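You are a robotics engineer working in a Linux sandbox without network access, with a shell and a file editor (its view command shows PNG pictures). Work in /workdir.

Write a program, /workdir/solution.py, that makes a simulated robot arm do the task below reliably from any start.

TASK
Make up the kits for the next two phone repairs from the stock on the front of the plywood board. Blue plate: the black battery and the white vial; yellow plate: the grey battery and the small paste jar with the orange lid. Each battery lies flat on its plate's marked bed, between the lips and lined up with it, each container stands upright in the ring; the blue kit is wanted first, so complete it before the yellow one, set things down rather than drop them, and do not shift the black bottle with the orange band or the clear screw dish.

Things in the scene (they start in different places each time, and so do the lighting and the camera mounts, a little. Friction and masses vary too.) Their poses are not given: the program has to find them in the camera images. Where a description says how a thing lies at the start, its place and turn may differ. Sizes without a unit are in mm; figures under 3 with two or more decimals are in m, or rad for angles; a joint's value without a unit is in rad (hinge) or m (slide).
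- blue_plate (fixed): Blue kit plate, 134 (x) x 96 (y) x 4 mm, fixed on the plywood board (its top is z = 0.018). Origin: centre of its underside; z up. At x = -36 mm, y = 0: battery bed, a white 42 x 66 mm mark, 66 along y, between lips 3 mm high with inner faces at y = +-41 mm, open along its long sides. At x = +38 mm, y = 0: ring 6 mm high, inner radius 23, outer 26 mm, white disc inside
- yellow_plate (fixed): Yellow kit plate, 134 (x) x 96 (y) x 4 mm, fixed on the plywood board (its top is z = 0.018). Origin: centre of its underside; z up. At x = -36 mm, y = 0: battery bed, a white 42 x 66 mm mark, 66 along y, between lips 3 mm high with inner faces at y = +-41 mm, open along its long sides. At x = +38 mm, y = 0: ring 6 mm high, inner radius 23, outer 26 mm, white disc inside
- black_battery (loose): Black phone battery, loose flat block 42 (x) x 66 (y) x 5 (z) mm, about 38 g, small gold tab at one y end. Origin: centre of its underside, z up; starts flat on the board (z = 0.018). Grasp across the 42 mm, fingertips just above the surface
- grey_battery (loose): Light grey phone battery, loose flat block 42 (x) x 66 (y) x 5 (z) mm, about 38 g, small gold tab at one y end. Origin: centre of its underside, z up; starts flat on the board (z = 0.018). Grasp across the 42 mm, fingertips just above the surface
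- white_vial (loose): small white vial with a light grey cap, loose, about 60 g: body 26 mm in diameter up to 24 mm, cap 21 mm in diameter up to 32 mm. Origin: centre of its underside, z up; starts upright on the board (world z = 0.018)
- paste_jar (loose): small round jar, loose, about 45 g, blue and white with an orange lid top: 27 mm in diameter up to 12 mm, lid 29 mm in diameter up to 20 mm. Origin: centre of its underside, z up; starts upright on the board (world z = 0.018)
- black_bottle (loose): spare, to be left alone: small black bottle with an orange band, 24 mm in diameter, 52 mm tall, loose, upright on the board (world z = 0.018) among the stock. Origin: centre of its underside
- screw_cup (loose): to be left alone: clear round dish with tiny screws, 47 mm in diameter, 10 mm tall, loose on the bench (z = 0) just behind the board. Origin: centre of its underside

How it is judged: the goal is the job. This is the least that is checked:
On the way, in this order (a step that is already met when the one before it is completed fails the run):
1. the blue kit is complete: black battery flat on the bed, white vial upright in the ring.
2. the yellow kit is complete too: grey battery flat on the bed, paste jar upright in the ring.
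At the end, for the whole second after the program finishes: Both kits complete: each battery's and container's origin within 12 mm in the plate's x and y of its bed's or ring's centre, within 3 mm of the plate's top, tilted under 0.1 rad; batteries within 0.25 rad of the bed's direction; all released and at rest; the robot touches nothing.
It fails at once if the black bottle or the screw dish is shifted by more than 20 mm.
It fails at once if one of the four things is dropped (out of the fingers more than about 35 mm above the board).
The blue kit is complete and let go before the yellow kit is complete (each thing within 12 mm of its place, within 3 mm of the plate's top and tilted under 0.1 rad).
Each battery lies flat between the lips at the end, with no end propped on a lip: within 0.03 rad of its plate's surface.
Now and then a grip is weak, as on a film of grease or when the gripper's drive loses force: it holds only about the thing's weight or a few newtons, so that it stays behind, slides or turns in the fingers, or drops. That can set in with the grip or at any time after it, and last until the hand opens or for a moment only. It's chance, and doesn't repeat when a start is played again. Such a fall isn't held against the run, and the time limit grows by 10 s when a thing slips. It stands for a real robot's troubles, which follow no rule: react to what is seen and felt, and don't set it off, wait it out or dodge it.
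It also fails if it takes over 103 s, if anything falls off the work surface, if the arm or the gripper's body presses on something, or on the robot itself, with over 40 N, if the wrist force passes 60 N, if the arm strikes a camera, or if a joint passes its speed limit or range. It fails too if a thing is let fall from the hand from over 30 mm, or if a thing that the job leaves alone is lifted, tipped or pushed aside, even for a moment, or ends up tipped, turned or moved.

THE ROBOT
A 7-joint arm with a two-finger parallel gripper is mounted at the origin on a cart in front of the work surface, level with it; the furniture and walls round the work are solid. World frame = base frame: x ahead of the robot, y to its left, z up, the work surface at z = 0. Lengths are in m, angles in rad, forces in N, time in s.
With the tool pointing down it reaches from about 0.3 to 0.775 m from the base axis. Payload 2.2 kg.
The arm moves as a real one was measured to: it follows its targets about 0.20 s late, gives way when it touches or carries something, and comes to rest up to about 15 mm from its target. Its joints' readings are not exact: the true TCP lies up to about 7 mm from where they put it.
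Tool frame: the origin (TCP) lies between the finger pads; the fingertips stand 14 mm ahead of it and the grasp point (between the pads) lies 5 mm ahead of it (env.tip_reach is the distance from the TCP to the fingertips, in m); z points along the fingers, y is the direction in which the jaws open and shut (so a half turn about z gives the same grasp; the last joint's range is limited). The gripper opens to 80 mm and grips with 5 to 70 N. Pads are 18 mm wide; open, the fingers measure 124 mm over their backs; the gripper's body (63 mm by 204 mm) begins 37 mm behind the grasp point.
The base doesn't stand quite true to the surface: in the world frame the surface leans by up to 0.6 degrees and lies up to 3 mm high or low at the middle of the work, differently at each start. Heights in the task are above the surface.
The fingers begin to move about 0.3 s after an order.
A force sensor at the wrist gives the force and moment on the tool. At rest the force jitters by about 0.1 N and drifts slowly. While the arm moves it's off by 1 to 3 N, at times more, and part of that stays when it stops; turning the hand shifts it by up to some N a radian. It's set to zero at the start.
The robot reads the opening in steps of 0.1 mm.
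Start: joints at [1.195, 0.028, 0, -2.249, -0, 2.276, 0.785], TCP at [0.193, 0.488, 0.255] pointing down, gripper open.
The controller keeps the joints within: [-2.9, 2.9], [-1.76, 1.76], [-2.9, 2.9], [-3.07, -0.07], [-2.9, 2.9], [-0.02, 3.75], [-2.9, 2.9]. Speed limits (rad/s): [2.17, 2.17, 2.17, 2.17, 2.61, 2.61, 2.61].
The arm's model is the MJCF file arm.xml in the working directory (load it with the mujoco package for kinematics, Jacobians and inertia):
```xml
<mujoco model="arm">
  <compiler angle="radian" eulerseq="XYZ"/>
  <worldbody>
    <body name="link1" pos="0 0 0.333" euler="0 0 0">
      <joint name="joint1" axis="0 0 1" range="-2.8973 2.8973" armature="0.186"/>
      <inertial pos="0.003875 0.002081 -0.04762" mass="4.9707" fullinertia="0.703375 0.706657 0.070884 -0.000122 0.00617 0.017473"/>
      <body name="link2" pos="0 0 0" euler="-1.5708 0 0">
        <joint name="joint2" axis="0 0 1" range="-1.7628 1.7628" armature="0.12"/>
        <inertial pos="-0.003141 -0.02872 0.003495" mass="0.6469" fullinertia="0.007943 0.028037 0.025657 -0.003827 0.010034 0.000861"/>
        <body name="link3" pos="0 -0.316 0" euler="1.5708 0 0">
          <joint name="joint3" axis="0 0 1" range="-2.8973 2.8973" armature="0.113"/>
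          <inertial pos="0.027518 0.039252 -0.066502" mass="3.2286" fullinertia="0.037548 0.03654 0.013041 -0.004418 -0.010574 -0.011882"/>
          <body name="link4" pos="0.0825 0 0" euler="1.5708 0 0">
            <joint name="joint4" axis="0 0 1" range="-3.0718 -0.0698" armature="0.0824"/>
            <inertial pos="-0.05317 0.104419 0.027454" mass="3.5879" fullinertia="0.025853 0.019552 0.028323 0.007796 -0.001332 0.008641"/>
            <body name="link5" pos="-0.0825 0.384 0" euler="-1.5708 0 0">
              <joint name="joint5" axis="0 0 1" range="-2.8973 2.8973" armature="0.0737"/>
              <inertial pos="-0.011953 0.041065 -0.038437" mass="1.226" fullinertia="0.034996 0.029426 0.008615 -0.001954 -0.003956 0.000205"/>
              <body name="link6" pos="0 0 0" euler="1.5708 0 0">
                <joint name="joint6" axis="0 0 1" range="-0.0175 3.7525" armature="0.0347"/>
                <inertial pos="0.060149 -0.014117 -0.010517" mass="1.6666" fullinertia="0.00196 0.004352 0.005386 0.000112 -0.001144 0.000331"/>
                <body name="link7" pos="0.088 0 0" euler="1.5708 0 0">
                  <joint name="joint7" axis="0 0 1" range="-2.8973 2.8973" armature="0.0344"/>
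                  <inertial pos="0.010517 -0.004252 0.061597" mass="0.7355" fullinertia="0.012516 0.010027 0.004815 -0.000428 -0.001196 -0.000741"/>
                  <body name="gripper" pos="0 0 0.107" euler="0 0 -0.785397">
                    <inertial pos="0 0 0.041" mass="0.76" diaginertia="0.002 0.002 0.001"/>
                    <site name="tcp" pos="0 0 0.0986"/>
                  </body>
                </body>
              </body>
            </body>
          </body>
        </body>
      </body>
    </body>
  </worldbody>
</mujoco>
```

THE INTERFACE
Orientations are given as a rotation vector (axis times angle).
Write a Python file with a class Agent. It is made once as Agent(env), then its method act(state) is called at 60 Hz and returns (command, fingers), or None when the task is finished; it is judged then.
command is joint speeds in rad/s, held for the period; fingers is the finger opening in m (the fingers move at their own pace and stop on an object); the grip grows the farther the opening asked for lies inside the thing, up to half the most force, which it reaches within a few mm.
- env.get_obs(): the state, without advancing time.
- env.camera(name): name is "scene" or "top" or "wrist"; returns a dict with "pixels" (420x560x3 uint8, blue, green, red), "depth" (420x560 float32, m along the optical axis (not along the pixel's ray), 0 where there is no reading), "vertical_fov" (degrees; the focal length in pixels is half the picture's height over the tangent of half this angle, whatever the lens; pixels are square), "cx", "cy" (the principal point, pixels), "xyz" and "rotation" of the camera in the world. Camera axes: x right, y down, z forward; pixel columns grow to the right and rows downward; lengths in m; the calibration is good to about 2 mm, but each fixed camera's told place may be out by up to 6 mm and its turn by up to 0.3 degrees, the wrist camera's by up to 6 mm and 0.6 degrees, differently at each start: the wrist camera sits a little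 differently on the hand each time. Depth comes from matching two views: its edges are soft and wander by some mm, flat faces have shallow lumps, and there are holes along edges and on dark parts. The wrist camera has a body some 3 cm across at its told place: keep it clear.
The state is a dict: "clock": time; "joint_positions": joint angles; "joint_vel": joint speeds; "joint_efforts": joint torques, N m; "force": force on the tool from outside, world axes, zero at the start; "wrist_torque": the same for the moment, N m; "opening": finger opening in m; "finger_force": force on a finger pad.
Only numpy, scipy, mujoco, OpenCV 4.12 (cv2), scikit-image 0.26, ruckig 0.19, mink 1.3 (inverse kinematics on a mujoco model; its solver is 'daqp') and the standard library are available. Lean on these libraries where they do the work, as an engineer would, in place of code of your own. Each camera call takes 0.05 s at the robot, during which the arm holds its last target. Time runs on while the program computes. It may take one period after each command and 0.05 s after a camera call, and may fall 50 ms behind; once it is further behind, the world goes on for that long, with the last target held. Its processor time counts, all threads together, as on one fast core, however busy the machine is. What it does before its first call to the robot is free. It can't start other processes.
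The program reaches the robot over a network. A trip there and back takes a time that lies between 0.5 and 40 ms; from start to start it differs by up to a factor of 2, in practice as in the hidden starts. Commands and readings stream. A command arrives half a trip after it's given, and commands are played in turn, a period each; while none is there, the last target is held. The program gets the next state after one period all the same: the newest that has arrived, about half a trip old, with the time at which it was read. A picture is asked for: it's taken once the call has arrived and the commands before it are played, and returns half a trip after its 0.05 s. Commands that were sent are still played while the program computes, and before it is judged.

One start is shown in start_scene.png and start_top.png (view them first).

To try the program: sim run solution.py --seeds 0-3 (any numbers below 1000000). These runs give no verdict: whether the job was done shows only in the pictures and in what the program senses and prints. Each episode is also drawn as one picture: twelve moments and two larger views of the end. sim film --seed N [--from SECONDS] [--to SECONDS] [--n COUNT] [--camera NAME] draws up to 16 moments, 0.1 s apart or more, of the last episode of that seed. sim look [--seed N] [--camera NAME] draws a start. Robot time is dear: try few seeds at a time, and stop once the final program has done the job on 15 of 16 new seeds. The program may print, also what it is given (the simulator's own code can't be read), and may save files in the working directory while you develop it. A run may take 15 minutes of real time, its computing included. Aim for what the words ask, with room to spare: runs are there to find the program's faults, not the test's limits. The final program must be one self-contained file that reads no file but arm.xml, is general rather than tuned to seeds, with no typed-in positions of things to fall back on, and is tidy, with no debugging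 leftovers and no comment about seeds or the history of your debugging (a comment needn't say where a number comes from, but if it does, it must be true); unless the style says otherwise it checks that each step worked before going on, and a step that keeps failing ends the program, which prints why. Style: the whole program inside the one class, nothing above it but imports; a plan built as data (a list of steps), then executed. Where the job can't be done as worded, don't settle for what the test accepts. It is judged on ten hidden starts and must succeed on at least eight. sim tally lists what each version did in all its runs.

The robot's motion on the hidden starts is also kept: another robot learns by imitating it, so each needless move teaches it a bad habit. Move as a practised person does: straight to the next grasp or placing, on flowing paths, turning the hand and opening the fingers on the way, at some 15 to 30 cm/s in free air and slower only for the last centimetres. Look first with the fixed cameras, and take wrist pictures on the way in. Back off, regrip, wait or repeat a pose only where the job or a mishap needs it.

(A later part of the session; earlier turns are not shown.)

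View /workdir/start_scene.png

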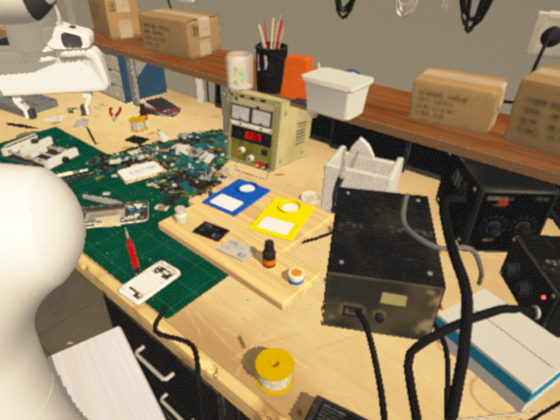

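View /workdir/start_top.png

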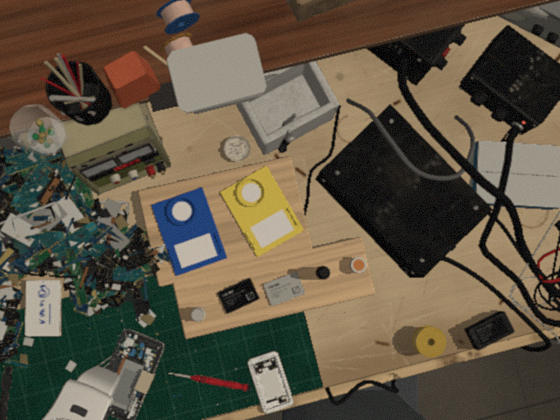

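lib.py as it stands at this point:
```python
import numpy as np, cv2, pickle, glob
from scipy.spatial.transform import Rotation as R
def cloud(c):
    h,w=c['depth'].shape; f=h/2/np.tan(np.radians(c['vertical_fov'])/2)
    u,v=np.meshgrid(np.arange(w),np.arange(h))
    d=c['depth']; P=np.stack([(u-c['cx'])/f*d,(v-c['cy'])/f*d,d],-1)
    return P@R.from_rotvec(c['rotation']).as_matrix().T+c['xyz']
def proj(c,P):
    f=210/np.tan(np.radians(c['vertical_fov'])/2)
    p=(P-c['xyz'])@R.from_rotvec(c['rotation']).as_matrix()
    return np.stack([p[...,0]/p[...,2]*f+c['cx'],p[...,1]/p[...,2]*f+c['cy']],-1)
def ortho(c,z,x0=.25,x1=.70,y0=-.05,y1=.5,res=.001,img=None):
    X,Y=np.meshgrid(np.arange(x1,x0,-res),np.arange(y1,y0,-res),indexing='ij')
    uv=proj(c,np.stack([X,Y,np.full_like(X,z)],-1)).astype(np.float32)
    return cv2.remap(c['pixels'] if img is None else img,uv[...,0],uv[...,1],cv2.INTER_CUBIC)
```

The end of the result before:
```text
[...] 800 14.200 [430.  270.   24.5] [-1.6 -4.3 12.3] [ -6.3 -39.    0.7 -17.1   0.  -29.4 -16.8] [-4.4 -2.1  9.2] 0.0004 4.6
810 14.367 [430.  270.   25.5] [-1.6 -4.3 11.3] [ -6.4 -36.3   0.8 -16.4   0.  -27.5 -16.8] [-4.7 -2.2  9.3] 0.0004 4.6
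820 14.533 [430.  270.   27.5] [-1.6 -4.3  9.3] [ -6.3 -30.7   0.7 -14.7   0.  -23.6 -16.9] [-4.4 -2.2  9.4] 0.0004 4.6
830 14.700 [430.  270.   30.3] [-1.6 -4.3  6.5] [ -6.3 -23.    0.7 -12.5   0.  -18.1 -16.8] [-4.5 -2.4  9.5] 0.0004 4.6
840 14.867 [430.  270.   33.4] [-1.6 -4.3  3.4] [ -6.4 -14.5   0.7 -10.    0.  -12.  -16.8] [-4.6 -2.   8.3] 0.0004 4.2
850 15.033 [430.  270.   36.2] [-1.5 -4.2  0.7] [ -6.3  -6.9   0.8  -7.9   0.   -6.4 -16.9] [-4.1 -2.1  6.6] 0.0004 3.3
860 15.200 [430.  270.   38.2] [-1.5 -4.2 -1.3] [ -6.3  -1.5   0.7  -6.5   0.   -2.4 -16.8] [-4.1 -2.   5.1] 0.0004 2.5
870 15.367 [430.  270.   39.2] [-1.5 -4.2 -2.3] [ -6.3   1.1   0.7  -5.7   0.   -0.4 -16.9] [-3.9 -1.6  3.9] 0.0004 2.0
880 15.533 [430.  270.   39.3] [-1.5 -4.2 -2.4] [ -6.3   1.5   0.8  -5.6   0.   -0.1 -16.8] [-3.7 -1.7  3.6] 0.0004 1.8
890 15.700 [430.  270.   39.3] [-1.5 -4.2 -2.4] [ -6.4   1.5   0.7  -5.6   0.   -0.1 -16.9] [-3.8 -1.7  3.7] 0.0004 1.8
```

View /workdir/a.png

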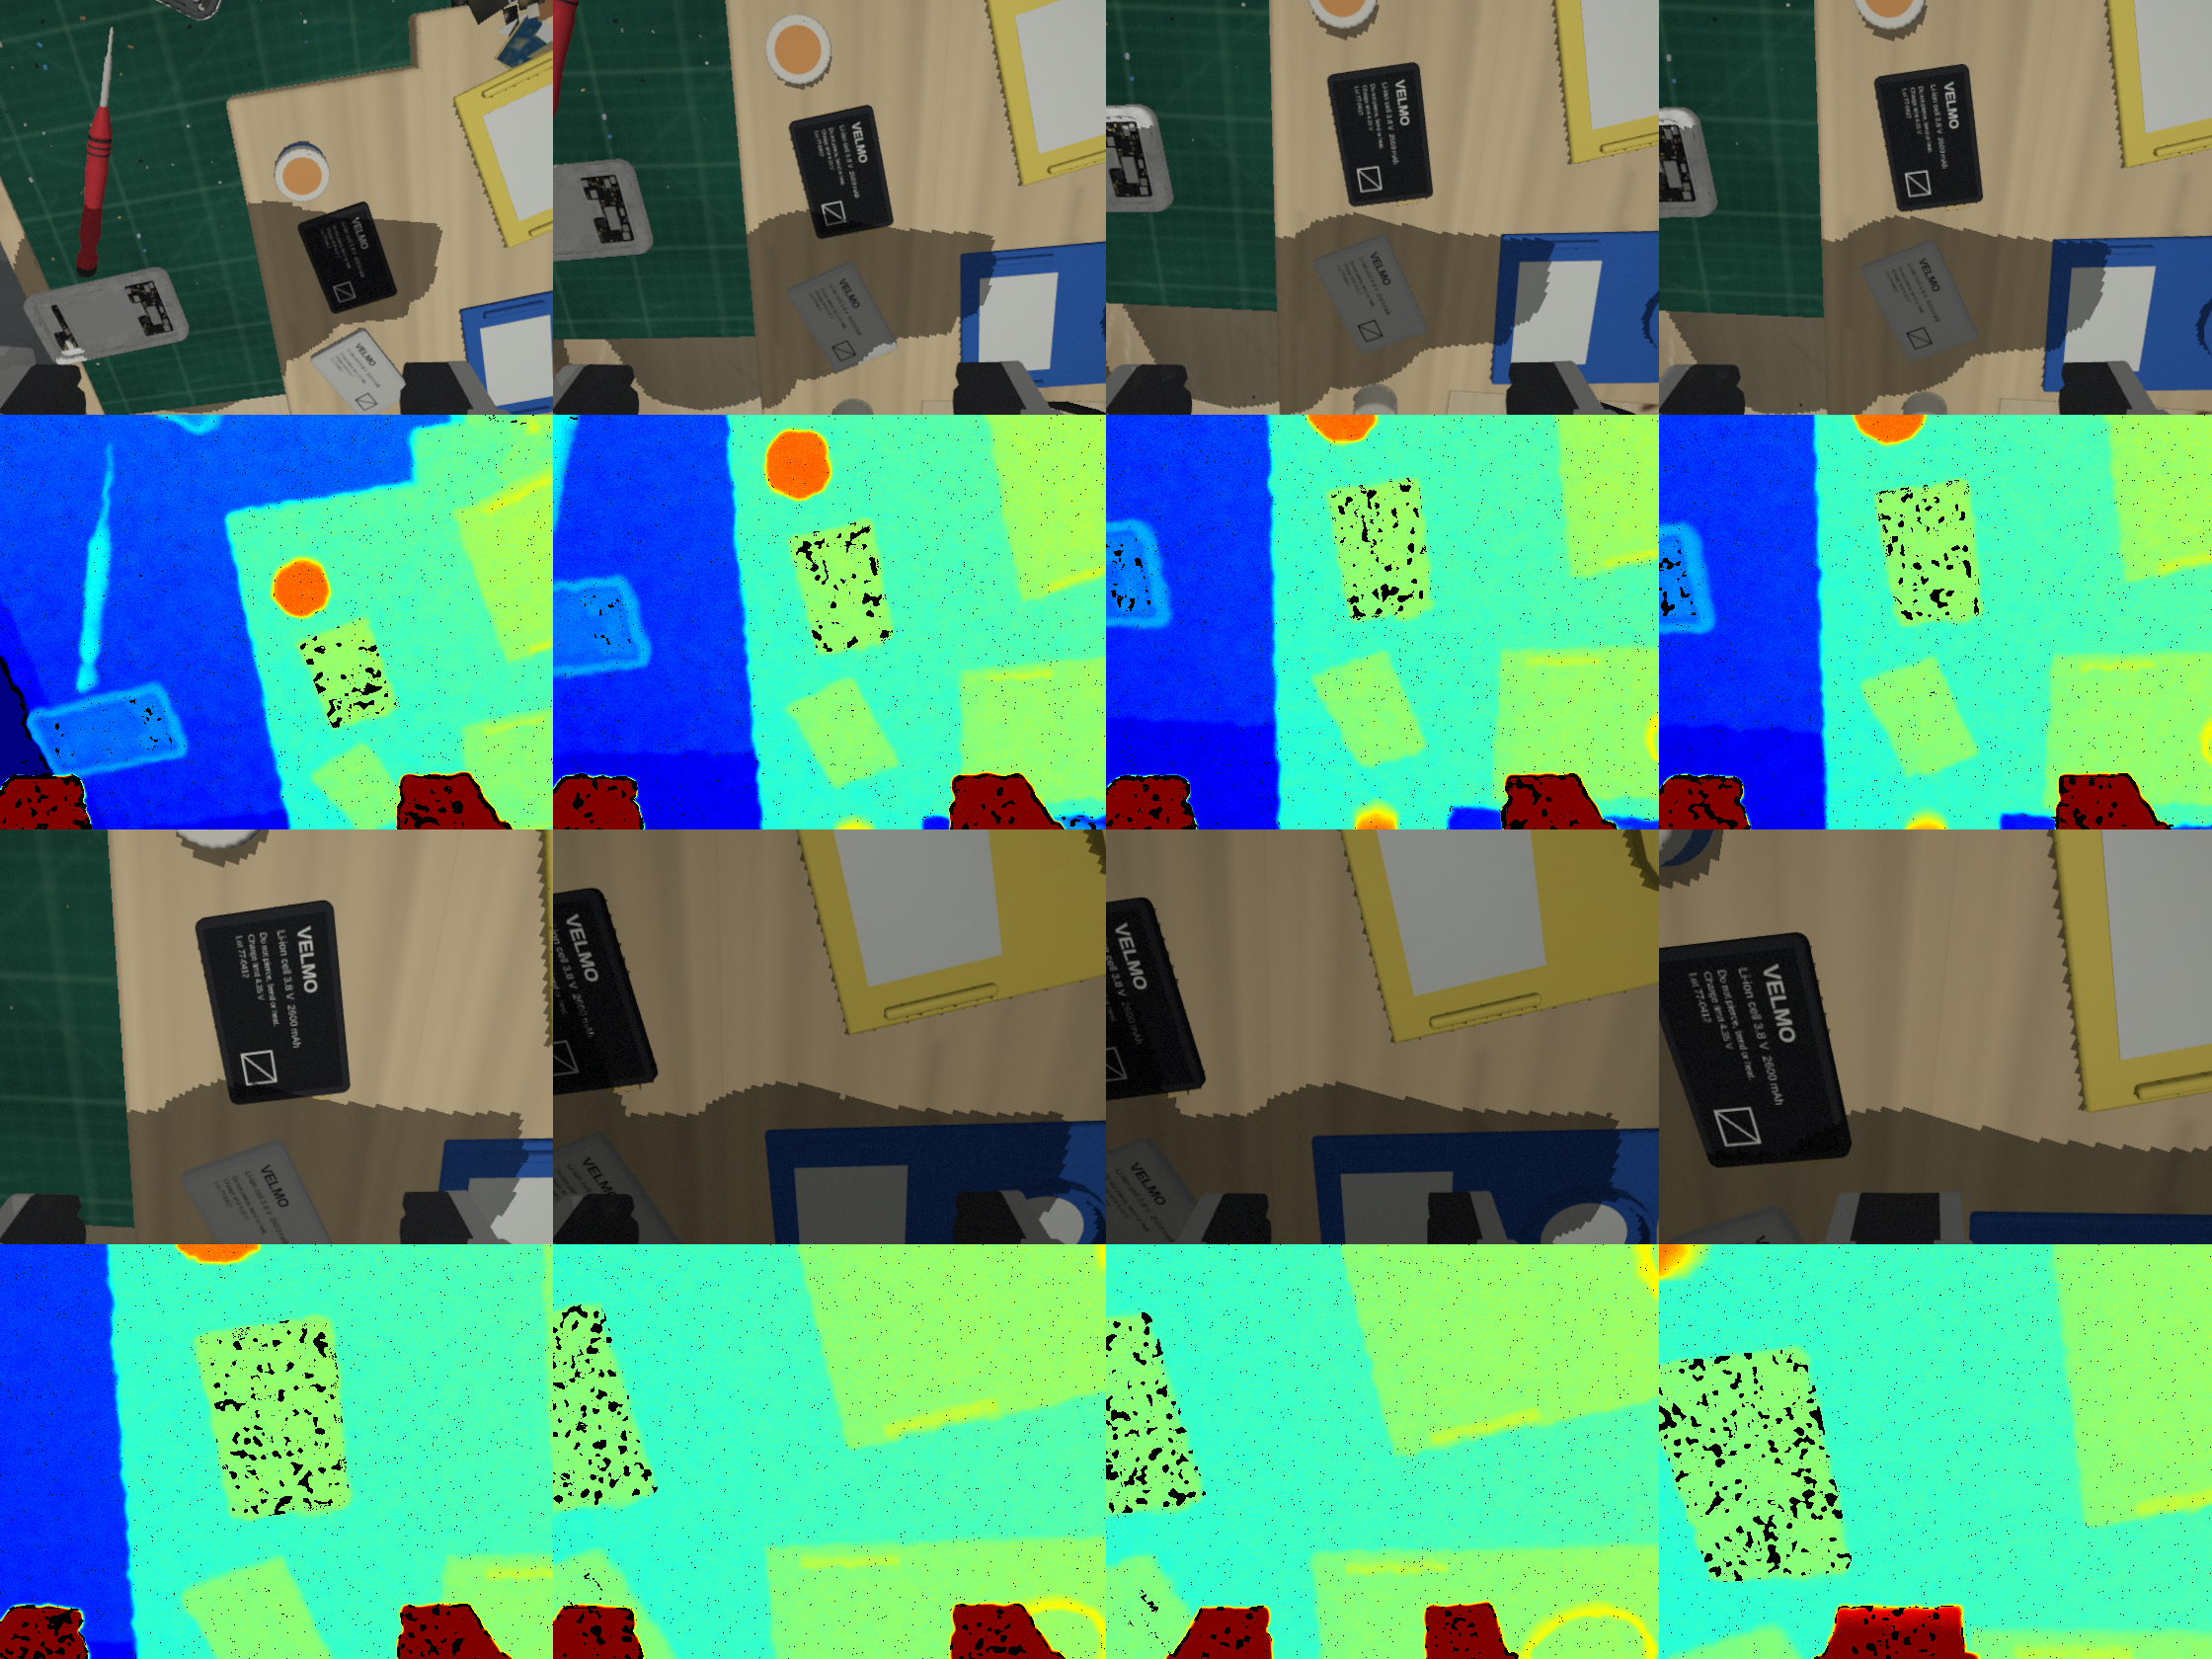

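```bash
cd /workdir; python - <<'E'
from lib import *
import mujoco
np.set_printoptions(suppress=True,linewidth=200,precision=2)
m=mujoco.MjModel.from_xml_path('arm.xml'); dd=mujoco.MjData(m)
ims=[]
for f in sorted(glob.glob('data/*.pk')):
    log,pics,top=pickle.load(open(f,'rb'))
    t=np.array([l[0]['clock'] for l in log]); Q=np.array([l[0]['joint_positions'] for l in log]); V=np.array([l[0]['joint_vel'] for l in log]); T=np.array([l[1] for l in log])
    tt=np.arange(0,t[700],1/60); idx=np.searchsorted(t,tt+1e-4)-1
    ok=np.arange(700)[np.r_[True,np.diff(t[:700])<.02]]
    A_=np.gradient(V,t,axis=0)
    for j in range(7):
        best=None
        for dl in np.arange(0,.14,.005):
            e=np.interp(t-dl,tt,T[idx,j])-Q[:,j]
            k=ok[np.abs(V[ok,j])>.02]
            if len(k)<10: break
            A=np.c_[V[k,j],np.sign(V[k,j]),A_[k,j]]
            c,*_=np.linalg.lstsq(A,e[k],rcond=None); r=np.std(A@c-e[k])
            if best is None or r<best[0]: best=(r,dl,c)
        if best: print(j,'res %.4f delay %.3f'%best[:2],best[2]*1e3)
    Rc=np.array([[0,-.93475,-.3553],[1,0,0],[0,-.3553,.93475]]); pc=np.array([.07637,.01133,-.07928])
    row=[]
    for c,st in pics:
        c2=dict(c,xyz=pc,rotation=R.from_matrix(Rc).as_rotvec())
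        P=cloud(c2); ok2=(c['depth']>0)
        W=cloud(c); b=ok2&(W[...,2]>.015)&(W[...,2]<.032)&(c['pixels'][...,2]>c['pixels'][...,0]*1.2)&(c['pixels'][...,0]>.5*c['pixels'][...,2])
        if b.sum()>1000:
            A=np.c_[W[b][:,:2]-[.43,.27],np.ones(b.sum())]; z=W[b][:,2]
            for it in range(4):
                co=np.linalg.lstsq(A,z,rcond=None)[0]; r=z-A@co; k=abs(r)<2*r.std(); A=A[k]; z=z[k]
            print('plane',co*1e3,r.std()*1e3)
        dd.qpos[:]=st['joint_positions']; mujoco.mj_kinematics(m,dd)
        f_=ok2&(P[...,2]<.016)&(P[...,2]>-.03)
        p=P[f_]*1e3
        out=[]
        for sg in(-1,1):
            a=p[p[:,1]*sg>0]
            a=a[abs(a[:,1])<st['opening']*500+14]
            out.append(np.r_[np.percentile(a[:,0],[50,90]),np.percentile(abs(a[:,1]),[2,50]),np.percentile(a[:,2],[10,50,90])])
        print(round(st['opening'],4),*out)
    for i in (0,7,8):
        c=pics[i][0]; d=cv2.applyColorMap(np.clip((c['depth']-.09)/.04*255,0,255).astype(np.uint8),cv2.COLORMAP_JET)
        ims.append(cv2.resize(np.vstack([cv2.convertScaleAbs(c['pixels'][340:],alpha=2),d[340:]]),None,fx=1.8,fy=1.8))
    print('touch',[(round(l[3][0][2]*1e3,1),round(l[0]['force'][2],1)) for l in log[715:750:2]], log[740][3][1][:,2])
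cv2.imwrite('a.png',np.hstack([np.vstack(ims[:3]),np.vstack(ims[3:])]))
E
```

View /workdir/a.png

View /workdir/pics/film_12_0.png

```text
0 res 0.0023 delay 0.095 [122.97   9.37   9.18]
1 res 0.0085 delay 0.120 [169.48   8.72  11.71]
2 res 0.0023 delay 0.000 [-888.84   22.66    3.33]
3 res 0.0064 delay 0.140 [156.15   8.29   2.35]
5 res 0.0030 delay 0.085 [145.71  20.81   7.97]
6 res 0.0043 delay 0.080 [155.17  18.38   6.95]
plane [51.42 14.95 27.71] 1.6293528227853527
0.0805 [ 4.36  5.21 36.71 40.61 -5.8   0.96  6.63] [ 4.79  5.6  42.5  46.81 -6.39 -0.4   6.2 ]
plane [15.91 12.92 25.79] 1.1694859216242646
0.08 [ 4.39  5.24 36.43 40.4  -5.92  0.95  6.85] [ 4.82  5.62 42.19 46.58 -6.41 -0.48  6.2 ]
plane [ 7.13 13.95 26.55] 0.6013303233319051
0.08 [ 4.34  5.19 36.45 40.71 -5.54  1.12  6.59] [ 4.77  5.57 42.28 46.88 -6.54  0.21  6.44]
plane [ 7.74 10.55 26.77] 0.5685544550419057
0.08 [ 4.26  5.14 36.45 40.33 -5.81  1.14  7.37] [ 4.73  5.59 42.15 46.51 -6.44 -0.44  6.44]
plane [ 8.63  8.87 26.69] 0.5600306706575324
0.08 [ 4.3   5.18 36.41 40.67 -5.75  1.2   6.74] [ 4.74  5.53 42.36 47.3  -6.5  -0.68  6.3 ]
plane [ 8.9   8.82 26.63] 0.5546080398708151
0.08 [ 4.43  5.29 36.45 41.02 -5.97  1.04  7.16] [ 4.71  5.48 42.44 47.07 -6.45  0.01  6.2 ]
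plane [ 8.57  8.73 26.48] 0.5076693121084355
0.08 [ 4.38  5.22 36.32 41.67 -5.33  1.1   7.43] [ 4.72  5.55 42.31 46.74 -6.47  0.11  6.39]
plane [10.08  6.92 26.  ] 0.4997001015502005
0.08 [ 4.39  5.21 36.44 40.75 -5.84  1.08  6.59] [ 4.68  5.51 42.19 46.31 -6.31  0.84  6.87]
plane [10.    6.75 25.98] 0.500583313930579
0.04 [ 4.52  5.31 16.65 22.7  -6.67 -0.32  6.18] [ 4.62  5.35 22.54 27.78 -6.5  -0.82  6.16]
plane [ 9.43  7.75 26.03] 0.48484926858252025
0.0004 [ 4.88  5.56  0.23  5.98 -6.73 -1.    6.11] [ 4.7   5.42  0.28  7.42 -6.66 -1.16  5.35]
touch [(np.float64(42.7), np.float64(0.2)), (np.float64(42.1), np.float64(-0.3)), (np.float64(41.4), np.float64(0.1)), (np.float64(40.8), np.float64(0.9)), (np.float64(40.3), np.float64(2.9)), (np.float64(40.1), np.float64(3.4)), (np.float64(40.1), np.float64(3.4)), (np.float64(40.1), np.float64(3.1)), (np.float64(40.1), np.float64(3.3)), (np.float64(40.1), np.float64(3.7)), (np.float64(39.9), np.float64(4.0)), (np.float64(39.8), np.float64(4.4)), (np.float64(39.7), np.float64(4.9)), (np.float64(39.6), np.float64(5.3)), (np.float64(39.4), np.float64(0.9)), (np.float64(38.7), np.float64(0.2)), (np.float64(37.6), np.float64(0.4)), (np.float64(36.6), np.float64(31.0))] [-0.01 -0.   -1.  ]
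0 res 0.0017 delay 0.090 [122.83   9.93   9.55]
1 res 0.0087 delay 0.115 [170.45   9.02  12.49]
2 res 0.0025 delay 0.000 [-766.52   19.03    8.58]
3 res 0.0060 delay 0.135 [158.23   9.28   3.24]
5 res 0.0032 delay 0.075 [149.9   21.36   9.35]
6 res 0.0051 delay 0.075 [155.48  19.26   7.41]
plane [14.12 15.89 21.83] 0.794331835417846
0.0805 [ 4.11  5.57 42.91 44.49 -4.54  3.44  8.14] [ 5.27  6.12 36.63 42.59 -6.3  -0.5   6.9 ]
plane [ 5.72  9.42 22.3 ] 0.7766633520113826
0.08 [ 4.21  5.5  42.77 44.38 -4.37  3.42  8.22] [ 5.18  6.04 36.1  42.38 -6.23 -0.37  6.88]
plane [ 4.83  7.24 23.01] 0.6072433752995974
0.08 [ 3.99  5.63 42.63 44.31 -4.41  3.53  8.41] [ 5.3   6.16 36.48 43.04 -6.53 -0.45  7.06]
plane [ 6.07  4.47 22.99] 0.5756390210456898
0.08 [ 4.09  5.56 42.66 44.26 -4.44  3.67  8.69] [ 5.28  6.11 36.31 42.39 -6.33 -0.52  6.81]
plane [ 6.71  3.58 22.9 ] 0.5646228166731527
0.08 [ 3.75  5.61 42.61 44.29 -4.47  3.48  8.3 ] [ 5.25  6.11 36.24 42.35 -6.36 -0.95  7.08]
plane [ 6.4   3.61 22.78] 0.5597908209774282
0.08 [ 3.83  5.58 42.72 44.41 -4.64  3.44  8.76] [ 5.23  6.07 36.3  42.57 -6.29 -0.48  6.72]
plane [ 6.92  3.93 22.91] 0.5126866772060363
0.08 [ 4.07  5.4  42.7  44.41 -4.51  3.88  8.65] [ 5.26  6.11 36.25 42.56 -6.24 -0.3   7.18]
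plane [ 7.96  2.1  21.79] 0.5064624113588908
0.08 [ 3.76  5.55 42.8  44.34 -4.85  3.72  8.77] [ 5.3   6.13 36.25 42.78 -6.35 -0.66  7.25]
plane [ 7.96  2.41 21.74] 0.5084298591797554
0.04 [ 4.97  5.83 22.92 27.23 -5.96  1.15  7.41] [ 5.31  6.07 16.56 23.84 -6.42 -1.21  6.81]
plane [ 7.15  2.31 22.29] 0.49209989282236855
0.0004 [ 5.26  6.04  0.37  7.72 -6.2  -1.93  6.47] [ 5.22  5.95  0.29  6.37 -6.96 -1.02  6.86]
touch [(np.float64(42.7), np.float64(0.3)), (np.float64(42.1), np.float64(0.2)), (np.float64(41.4), np.float64(-0.0)), (np.float64(40.8), np.float64(0.2)), (np.float64(40.1), np.float64(0.4)), (np.float64(39.5), np.float64(0.4)), (np.float64(38.8), np.float64(0.4)), (np.float64(38.4), np.float64(9.4)), (np.float64(38.4), np.float64(5.8)), (np.float64(38.5), np.float64(5.0)), (np.float64(38.5), np.float64(4.7)), (np.float64(38.5), np.float64(4.3)), (np.float64(38.5), np.float64(4.5)), (np.float64(38.5), np.float64(5.4)), (np.float64(38.4), np.float64(5.5)), (np.float64(38.4), np.float64(6.1)), (np.float64(38.4), np.float64(6.5)), (np.float64(38.4), np.float64(7.1))] [-0.01 -0.01 -1.  ]
```

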